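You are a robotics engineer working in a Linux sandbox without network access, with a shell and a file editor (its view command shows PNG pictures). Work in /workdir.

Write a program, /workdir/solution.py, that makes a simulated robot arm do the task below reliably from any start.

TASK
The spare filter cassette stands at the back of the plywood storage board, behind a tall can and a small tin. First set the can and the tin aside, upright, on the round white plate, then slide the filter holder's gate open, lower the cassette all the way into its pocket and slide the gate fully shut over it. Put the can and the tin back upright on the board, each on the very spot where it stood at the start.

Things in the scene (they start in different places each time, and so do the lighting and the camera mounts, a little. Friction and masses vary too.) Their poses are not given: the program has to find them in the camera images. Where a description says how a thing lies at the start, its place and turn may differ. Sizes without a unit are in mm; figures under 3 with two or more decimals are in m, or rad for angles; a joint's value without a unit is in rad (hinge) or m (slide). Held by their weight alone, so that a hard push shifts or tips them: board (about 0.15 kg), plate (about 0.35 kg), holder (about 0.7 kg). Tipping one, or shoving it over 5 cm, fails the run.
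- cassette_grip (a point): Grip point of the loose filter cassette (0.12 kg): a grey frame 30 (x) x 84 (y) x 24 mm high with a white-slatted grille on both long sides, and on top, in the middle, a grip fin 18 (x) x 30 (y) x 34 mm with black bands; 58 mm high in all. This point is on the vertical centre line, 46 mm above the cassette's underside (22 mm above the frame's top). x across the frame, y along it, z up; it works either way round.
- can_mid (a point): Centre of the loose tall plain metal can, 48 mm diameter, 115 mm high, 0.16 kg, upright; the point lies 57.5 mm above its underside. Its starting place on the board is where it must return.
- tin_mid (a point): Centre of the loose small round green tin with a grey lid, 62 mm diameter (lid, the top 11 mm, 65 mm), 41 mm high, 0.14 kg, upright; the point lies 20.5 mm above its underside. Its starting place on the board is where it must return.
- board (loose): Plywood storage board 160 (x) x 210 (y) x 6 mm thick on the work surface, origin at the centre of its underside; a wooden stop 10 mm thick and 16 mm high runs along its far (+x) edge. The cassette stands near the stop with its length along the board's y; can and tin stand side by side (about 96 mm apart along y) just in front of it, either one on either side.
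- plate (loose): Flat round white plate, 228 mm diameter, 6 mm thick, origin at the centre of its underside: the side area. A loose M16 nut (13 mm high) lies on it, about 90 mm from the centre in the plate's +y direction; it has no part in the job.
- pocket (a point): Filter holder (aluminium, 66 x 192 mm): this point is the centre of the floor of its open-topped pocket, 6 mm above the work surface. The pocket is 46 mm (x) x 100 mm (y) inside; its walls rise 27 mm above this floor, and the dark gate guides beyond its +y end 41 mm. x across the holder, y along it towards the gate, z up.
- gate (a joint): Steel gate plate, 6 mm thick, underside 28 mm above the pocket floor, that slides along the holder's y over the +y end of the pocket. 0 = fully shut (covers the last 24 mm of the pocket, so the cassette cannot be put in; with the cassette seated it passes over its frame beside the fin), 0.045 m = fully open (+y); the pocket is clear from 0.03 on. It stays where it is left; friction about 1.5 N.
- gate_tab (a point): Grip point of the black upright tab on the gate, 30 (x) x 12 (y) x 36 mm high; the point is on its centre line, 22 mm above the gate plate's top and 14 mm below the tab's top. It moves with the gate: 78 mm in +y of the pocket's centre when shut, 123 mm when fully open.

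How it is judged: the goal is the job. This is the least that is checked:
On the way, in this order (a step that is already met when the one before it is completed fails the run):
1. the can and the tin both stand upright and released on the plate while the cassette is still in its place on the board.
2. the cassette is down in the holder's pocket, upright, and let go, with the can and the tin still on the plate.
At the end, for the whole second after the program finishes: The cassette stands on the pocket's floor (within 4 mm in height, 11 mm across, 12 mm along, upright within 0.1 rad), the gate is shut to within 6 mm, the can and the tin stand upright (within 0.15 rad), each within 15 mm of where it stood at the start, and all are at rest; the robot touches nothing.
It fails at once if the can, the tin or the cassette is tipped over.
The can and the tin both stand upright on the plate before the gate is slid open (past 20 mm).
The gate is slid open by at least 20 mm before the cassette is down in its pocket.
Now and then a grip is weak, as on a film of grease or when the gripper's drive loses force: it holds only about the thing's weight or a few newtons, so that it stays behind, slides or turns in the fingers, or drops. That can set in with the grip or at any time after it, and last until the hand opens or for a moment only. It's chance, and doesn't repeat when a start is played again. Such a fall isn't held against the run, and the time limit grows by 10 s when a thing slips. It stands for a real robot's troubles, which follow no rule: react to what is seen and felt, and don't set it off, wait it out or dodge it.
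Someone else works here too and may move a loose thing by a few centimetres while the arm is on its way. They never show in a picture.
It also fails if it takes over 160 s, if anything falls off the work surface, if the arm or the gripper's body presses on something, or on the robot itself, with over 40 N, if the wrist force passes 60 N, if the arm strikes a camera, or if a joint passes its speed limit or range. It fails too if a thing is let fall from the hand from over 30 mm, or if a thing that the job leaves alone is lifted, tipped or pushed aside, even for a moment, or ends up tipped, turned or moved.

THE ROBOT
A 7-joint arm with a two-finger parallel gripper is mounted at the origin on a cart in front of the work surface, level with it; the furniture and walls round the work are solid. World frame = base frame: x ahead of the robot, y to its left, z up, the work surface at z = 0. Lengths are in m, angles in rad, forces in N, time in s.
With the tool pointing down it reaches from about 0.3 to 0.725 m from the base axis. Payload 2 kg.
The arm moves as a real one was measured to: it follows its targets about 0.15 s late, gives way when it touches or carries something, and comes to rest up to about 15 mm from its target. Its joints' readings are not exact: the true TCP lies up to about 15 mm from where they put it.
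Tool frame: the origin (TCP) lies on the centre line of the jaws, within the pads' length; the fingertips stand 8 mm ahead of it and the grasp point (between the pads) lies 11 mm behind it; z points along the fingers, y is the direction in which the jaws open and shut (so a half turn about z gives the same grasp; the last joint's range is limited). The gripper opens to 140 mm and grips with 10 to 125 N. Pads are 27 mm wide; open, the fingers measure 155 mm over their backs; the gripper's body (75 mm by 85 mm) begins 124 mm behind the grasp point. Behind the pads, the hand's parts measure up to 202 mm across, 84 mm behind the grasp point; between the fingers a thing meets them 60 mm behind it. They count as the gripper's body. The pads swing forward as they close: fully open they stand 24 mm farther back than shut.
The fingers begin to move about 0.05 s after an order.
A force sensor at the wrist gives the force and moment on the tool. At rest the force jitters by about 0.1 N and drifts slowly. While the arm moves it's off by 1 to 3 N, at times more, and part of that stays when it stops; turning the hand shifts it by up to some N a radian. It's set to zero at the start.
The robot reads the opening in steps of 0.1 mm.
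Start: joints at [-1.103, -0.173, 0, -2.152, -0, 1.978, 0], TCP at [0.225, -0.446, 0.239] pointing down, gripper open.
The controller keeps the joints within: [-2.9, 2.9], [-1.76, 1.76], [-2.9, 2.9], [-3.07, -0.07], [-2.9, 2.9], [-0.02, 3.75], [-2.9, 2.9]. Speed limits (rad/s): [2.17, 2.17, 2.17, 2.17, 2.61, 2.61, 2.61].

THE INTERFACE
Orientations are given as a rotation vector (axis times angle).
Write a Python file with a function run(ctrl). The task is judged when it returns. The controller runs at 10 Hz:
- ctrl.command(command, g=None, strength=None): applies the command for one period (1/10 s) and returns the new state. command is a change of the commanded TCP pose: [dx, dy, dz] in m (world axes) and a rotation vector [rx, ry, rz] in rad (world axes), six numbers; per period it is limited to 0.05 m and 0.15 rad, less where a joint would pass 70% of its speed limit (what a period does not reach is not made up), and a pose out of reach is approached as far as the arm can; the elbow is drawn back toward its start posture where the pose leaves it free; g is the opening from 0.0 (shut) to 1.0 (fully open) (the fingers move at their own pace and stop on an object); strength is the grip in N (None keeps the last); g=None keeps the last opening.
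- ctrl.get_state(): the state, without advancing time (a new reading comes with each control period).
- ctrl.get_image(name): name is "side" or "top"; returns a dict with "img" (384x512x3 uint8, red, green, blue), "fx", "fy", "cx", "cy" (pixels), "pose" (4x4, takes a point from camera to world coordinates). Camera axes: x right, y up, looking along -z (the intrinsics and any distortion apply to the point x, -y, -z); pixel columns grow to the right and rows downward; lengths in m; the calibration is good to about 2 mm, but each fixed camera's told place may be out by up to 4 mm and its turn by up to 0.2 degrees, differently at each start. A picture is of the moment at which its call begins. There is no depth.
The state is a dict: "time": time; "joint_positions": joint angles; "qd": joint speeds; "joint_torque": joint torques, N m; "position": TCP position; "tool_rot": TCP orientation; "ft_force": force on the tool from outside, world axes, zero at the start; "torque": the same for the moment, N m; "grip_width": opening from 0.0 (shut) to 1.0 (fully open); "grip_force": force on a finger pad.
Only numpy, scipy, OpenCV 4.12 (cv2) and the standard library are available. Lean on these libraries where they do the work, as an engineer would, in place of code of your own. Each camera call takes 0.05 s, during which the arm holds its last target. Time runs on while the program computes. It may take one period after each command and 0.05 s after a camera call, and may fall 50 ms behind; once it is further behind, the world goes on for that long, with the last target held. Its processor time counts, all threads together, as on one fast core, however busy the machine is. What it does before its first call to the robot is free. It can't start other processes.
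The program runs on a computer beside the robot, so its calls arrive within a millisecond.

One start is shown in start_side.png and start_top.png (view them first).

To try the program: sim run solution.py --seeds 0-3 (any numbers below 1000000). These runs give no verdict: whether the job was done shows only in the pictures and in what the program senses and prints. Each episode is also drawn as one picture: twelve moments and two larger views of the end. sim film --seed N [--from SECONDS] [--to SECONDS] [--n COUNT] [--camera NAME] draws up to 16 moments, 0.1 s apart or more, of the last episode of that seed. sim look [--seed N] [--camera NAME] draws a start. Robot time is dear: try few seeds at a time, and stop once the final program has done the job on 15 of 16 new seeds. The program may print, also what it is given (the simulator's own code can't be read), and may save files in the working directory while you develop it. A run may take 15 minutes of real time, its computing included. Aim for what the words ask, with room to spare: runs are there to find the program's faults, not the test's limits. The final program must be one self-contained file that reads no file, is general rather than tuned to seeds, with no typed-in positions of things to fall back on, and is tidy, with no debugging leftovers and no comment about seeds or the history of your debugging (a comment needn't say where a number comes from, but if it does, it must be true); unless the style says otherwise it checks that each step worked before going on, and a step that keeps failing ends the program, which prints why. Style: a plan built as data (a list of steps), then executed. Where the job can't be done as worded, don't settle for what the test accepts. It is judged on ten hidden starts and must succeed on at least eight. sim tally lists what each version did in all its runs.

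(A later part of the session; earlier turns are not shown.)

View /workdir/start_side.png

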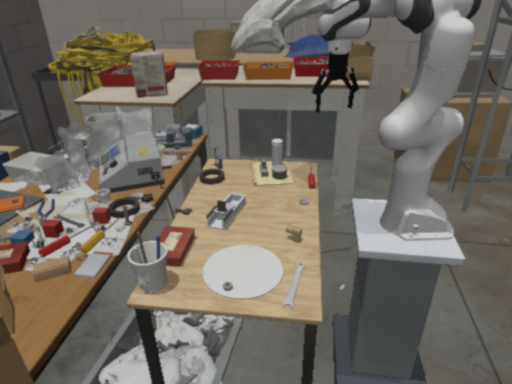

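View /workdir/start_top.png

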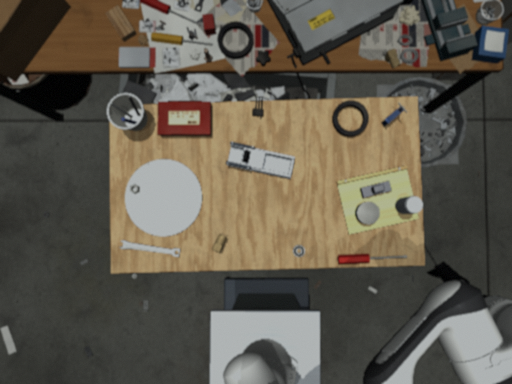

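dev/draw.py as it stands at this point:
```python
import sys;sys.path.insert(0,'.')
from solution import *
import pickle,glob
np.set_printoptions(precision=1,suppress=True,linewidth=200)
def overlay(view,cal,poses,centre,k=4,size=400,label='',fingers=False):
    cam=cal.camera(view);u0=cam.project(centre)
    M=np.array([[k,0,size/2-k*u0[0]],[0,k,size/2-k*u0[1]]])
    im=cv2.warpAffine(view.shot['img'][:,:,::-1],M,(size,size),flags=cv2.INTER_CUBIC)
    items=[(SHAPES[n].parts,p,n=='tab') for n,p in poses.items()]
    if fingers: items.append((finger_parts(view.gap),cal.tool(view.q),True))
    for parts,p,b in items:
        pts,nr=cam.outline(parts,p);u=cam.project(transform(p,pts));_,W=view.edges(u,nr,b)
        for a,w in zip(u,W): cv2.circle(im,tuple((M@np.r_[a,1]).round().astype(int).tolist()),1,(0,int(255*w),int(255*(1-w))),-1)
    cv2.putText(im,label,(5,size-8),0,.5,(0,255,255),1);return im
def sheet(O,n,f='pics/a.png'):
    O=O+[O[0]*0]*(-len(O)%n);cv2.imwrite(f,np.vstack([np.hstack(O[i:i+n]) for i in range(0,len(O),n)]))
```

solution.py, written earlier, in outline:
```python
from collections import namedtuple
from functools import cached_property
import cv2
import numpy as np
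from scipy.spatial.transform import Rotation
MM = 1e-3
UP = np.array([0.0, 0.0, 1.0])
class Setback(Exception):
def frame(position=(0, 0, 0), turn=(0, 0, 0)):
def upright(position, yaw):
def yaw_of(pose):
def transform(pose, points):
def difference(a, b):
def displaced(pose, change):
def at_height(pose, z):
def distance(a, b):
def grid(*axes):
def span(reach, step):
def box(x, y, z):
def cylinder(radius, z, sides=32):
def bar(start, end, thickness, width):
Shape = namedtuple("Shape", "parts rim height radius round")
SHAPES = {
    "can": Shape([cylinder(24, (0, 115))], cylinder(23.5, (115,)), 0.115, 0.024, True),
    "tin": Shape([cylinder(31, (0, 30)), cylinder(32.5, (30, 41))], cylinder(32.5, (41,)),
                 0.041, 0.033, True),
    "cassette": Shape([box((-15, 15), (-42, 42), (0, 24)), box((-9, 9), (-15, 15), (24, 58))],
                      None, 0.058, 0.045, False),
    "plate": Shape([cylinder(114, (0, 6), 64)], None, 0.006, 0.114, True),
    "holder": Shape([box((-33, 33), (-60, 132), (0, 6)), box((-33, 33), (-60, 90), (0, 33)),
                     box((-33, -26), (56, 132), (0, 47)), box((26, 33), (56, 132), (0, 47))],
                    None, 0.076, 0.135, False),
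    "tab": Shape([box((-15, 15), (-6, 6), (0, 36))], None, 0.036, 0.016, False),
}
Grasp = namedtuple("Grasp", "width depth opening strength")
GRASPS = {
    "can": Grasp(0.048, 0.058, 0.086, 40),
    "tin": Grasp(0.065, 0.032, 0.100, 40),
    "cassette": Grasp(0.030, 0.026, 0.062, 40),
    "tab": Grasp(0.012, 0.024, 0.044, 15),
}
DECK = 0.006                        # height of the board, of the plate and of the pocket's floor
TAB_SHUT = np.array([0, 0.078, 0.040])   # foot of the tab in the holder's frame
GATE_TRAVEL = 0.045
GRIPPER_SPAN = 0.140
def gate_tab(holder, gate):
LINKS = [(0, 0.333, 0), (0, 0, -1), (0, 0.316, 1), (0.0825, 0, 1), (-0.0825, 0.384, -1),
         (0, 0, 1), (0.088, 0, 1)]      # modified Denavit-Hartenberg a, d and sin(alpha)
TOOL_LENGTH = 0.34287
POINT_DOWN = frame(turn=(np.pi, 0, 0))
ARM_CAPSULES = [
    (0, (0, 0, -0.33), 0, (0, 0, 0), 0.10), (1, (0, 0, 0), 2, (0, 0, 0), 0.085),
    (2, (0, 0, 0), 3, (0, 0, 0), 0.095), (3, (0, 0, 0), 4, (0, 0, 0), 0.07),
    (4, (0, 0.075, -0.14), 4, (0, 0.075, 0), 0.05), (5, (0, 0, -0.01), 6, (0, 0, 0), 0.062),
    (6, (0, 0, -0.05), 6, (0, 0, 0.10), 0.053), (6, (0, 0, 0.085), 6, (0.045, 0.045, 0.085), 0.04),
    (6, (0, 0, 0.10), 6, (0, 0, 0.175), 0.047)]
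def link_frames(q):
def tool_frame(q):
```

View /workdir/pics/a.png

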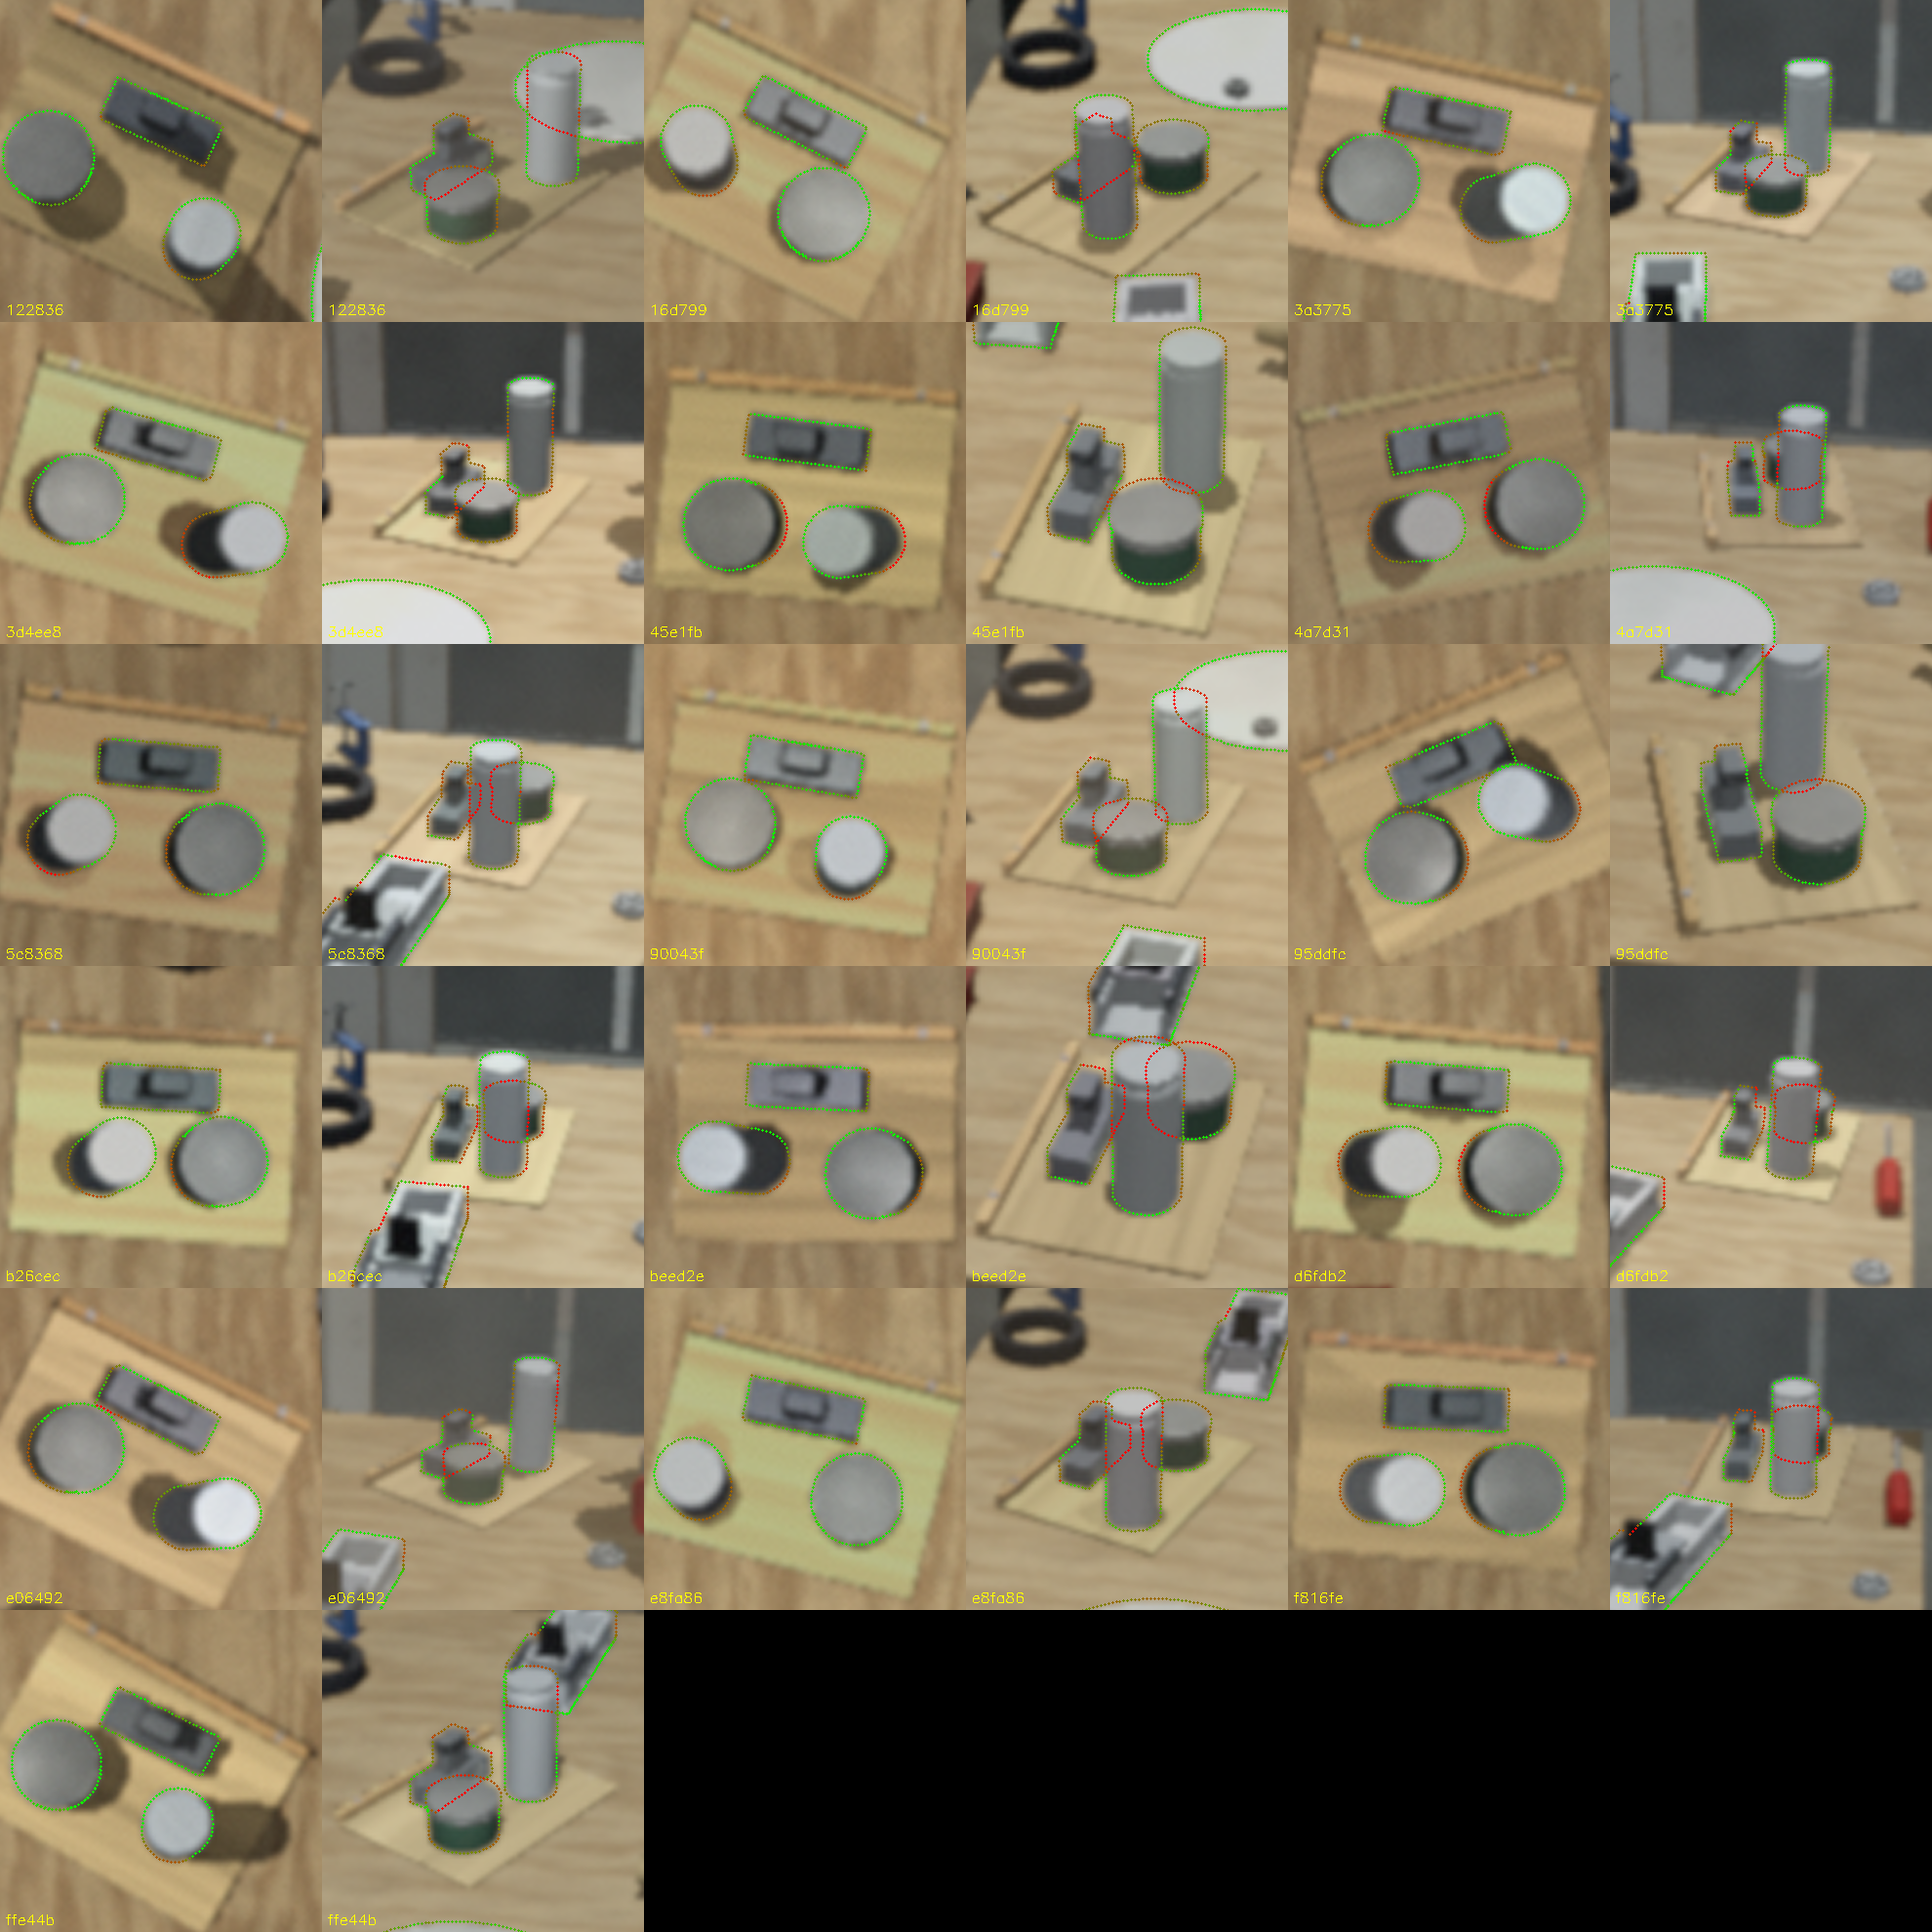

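```bash
cd /workdir; cat > dev/t5.py <<'E'
import sys;sys.path.insert(0,'dev')
from draw import *
import solution
from multiprocessing import Pool
def job(k):
    View.warmth=property(lambda s:(130+k)/150*130*(s.image[...,0]-s.image[...,2])/(s.brightness+k))
    Q=[];D=[];G=[];C=[]
    for f in sorted(glob.glob('data/start_*.pkl')):
        d=pickle.load(open(f,'rb'));top,side=[View(n,d[n][0],d['state']) for n in('top','side')]
        cal=Calibration();sc=Scene(cal);sc.survey(top,side)
        r=[(sc.find([top],n,p,.003),sc.find([side],n,p,.006),p) for n,p in sc.poses.items()]
        Q.append([(a.quality,b.quality) for a,b,p in r]);D.append([(b.pose-p)[:2,3]*1e3 for a,b,p in r]);G.append([sc.gate([top]),sc.gate([side])]);C.append(cal.errors[10:])
    return k,np.mean(Q,0).T*100,np.mean(D,0).T,np.std(D,0).T,np.array(G,float).T*1e3,np.mean(C,0)*1e3
with Pool(4) as p:
    for r in p.map(job,[20,70,150,1000]): print(*r,sep='\n')
E
OMP_NUM_THREADS=1 python3 dev/t5.py
cat > dev/t6.py <<'E'
import sys;sys.path.insert(0,'dev')
from draw import *
import copy
for f in('probe2_122836','probe2_e06492'):
    S=pickle.load(open(f'data/{f}.pkl','rb'))['shots'];V=[[View(n,s[n],s['state']) for n in('top','side')] for s in S]
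    cal=Calibration();sc=Scene(cal);sc.survey(*V[0])
    res=[]
    for use in([3,4,10],[13,12,11],range(1,15)):
        c=copy.deepcopy(cal);ok=[]
        for n,i in enumerate(use if len(use)==3 else [3,4,10,13,12,11,1,2,5,6,7,8,9,14]):
            for v in V[i]:
                if v.name=='side' or i in(3,4,10,11,12,13): ok.append(int(c.sight_fingers(v,9 if n==0 else 4)))
        print(f,ok,c.errors*1e3)
        res.append(np.array([(c.tool(V[i][0].q)-tool_frame(V[i][0].q))[:3,3]*1e3 for i in(2,5,8)]))
    print(np.hstack(res))
    O=[overlay(v,c,{},c.tool(v.q)[:3,3]+[0,0,.05],k=4,size=380,fingers=True) for vs in V[1:] for v in vs if v.name=='side' or tool_frame(v.q)[2,2]>-.95]
sheet(O,5)
E
python3 dev/t6.py
```

View /workdir/pics/a.png

```text
20
[[89.9 83.5 72.4 74.  78.7]
 [81.7 75.  66.1 65.2 52.8]]
[[-0.3  0.8 -0.6  0.3  1.3]
 [-0.3  0.2  0.3  0.1  2.4]]
[[0.3 0.8 1.8 0.4 2.1]
 [0.6 1.4 2.1 1.6 2.5]]
[[ 2.8 -1.9 -0.9 -1.5 -0.4  2.7  1.9  1.4  2.6 -2.   2.1 -0.1 -1.2  3.1  6.4  5.4]
 [ 7.3  4.   1.1  4.3  5.   8.5  3.9  7.6  8.1  1.9  7.5  3.4  5.2  4.3  6.2  6.6]]
[-0.8  2.9  1.6 -0.1 -0.1 -0.6]
70
[[90.5 84.7 76.6 75.5 79.3]
 [82.1 76.2 67.3 66.1 54.4]]
[[-0.3  0.8 -0.5  0.3  1.2]
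 [-0.4  0.2  0.3  0.   2.2]]
[[0.3 0.7 1.8 0.4 1.9]
 [0.6 1.3 2.  1.6 2.2]]
[[ 2.8 -1.8 -0.9 -1.5 -0.4  2.7  1.9  1.6  2.5 -1.9  2.1 -0.1 -1.2  3.   6.4  5.3]
 [ 7.3  3.9  1.   4.2  4.9  8.4  3.7  7.6  7.9  1.9  7.2  3.3  5.3  4.2  6.2  6.5]]
[-0.8  2.8  1.6 -0.1 -0.2 -0.7]
150
[[91.  85.3 79.8 76.3 80.2]
 [82.4 77.3 68.3 66.8 56.1]]
[[-0.3  0.8 -0.5  0.3  1.2]
 [-0.4  0.3  0.3 -0.   2.1]]
[[0.3 0.7 1.8 0.4 1.8]
 [0.6 1.2 2.  1.5 2.2]]
[[ 2.7 -1.7 -0.9 -1.4 -0.5  2.7  1.9  1.8  2.5 -1.9  2.1 -0.1 -1.2  3.1  6.4  5.3]
 [ 7.3  3.7  1.   4.1  4.7  8.4  3.7  7.6  7.7  1.8  7.   3.2  5.   3.9  6.1  6.5]]
[-0.7  2.6  1.6 -0.1 -0.2 -0.7]
1000
[[91.5 84.9 84.  77.1 80.2]
 [82.8 79.  70.2 68.3 57.9]]
[[-0.3  0.8 -0.2  0.2  1. ]
 [-0.4  0.3 -0.  -0.2  1.8]]
[[0.4 0.6 1.2 0.4 1.6]
 [0.6 1.1 1.9 1.6 2.4]]
[[ 2.7 -1.6 -0.9 -1.3 -0.5  2.8  1.9  2.1  2.4 -1.9  2.  -0.3 -1.2  3.   6.5  5.2]
 [ 7.2  3.4  0.8  3.9  4.3  8.3  3.5  7.5  7.2  1.5  6.7  2.9  4.8  3.6  5.4  6.3]]
[-0.6  2.4  1.6 -0.1 -0.2 -0.8]
probe2_122836 [1, 1, 1, 1, 1, 1] [  0.7  -6.9   1.5 -14.8  -2.   -7.1  -0.5  -4.   -0.2   0.   -7.9  -1.4  -1.1   0.6   1.8  -3.4]
probe2_122836 [1, 1, 1, 1, 1, 1] [  2.7  -3.5   0.8 -11.6  -3.5  -5.1  -0.4  -5.2   0.2   0.2  -9.9   0.6  -0.2   0.5   0.4  -2.9]
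probe2_122836 [1, 1, 1, 1, 1, 1, 1, 1, 1, 1, 1, 1, 1, 1, 1, 1, 1, 1, 1, 1] [  1.3  -7.5   3.5 -13.9  15.7  -9.2 -14.   -4.1  -0.3   0.1  -7.4  -0.7  -1.6   0.    1.8  -3.8]
[[-10.8   5.1  -3.4 -10.4   4.9  -3.6  -8.1   9.7  -2.8]
 [-12.4   0.5  -3.5 -11.9   1.3  -3.7 -12.7   6.2  -2.9]
 [-11.6  -4.3  -3.4 -11.6  -2.7  -3.7 -14.8   0.1  -2.8]]
probe2_e06492 [1, 1, 1, 1, 1, 1] [ -0.1  -4.8   0.6 -13.2  -2.   -7.5  -1.3   2.1   3.   -0.    1.5   1.    1.5  -1.2  -0.1  -1.7]
probe2_e06492 [1, 1, 1, 1, 1, 1] [ 1.9 -0.4  1.2 -8.  -1.6 -6.7  1.7  0.5  2.8  0.1 -1.1  2.9  2.5 -1.3 -1.4 -0.5]
probe2_e06492 [1, 1, 1, 1, 1, 1, 1, 1, 1, 1, 1, 1, 1, 1, 1, 1, 1, 1, 1, 1] [ -0.8  -3.8   4.1 -11.5  16.2  -9.  -13.8   1.9   2.9  -0.    2.3   0.9   0.6  -1.6  -0.5  -2.4]
[[-5.   7.4 -3.8 -4.   7.3 -3.8 -1.9 12.  -3.7]
 [-6.   2.8 -3.9 -5.6  4.2 -3.9 -6.1  8.7 -3.8]
 [-4.7 -1.7 -3.9 -5.5  0.5 -3.9 -7.9  3.1 -3.7]]
```

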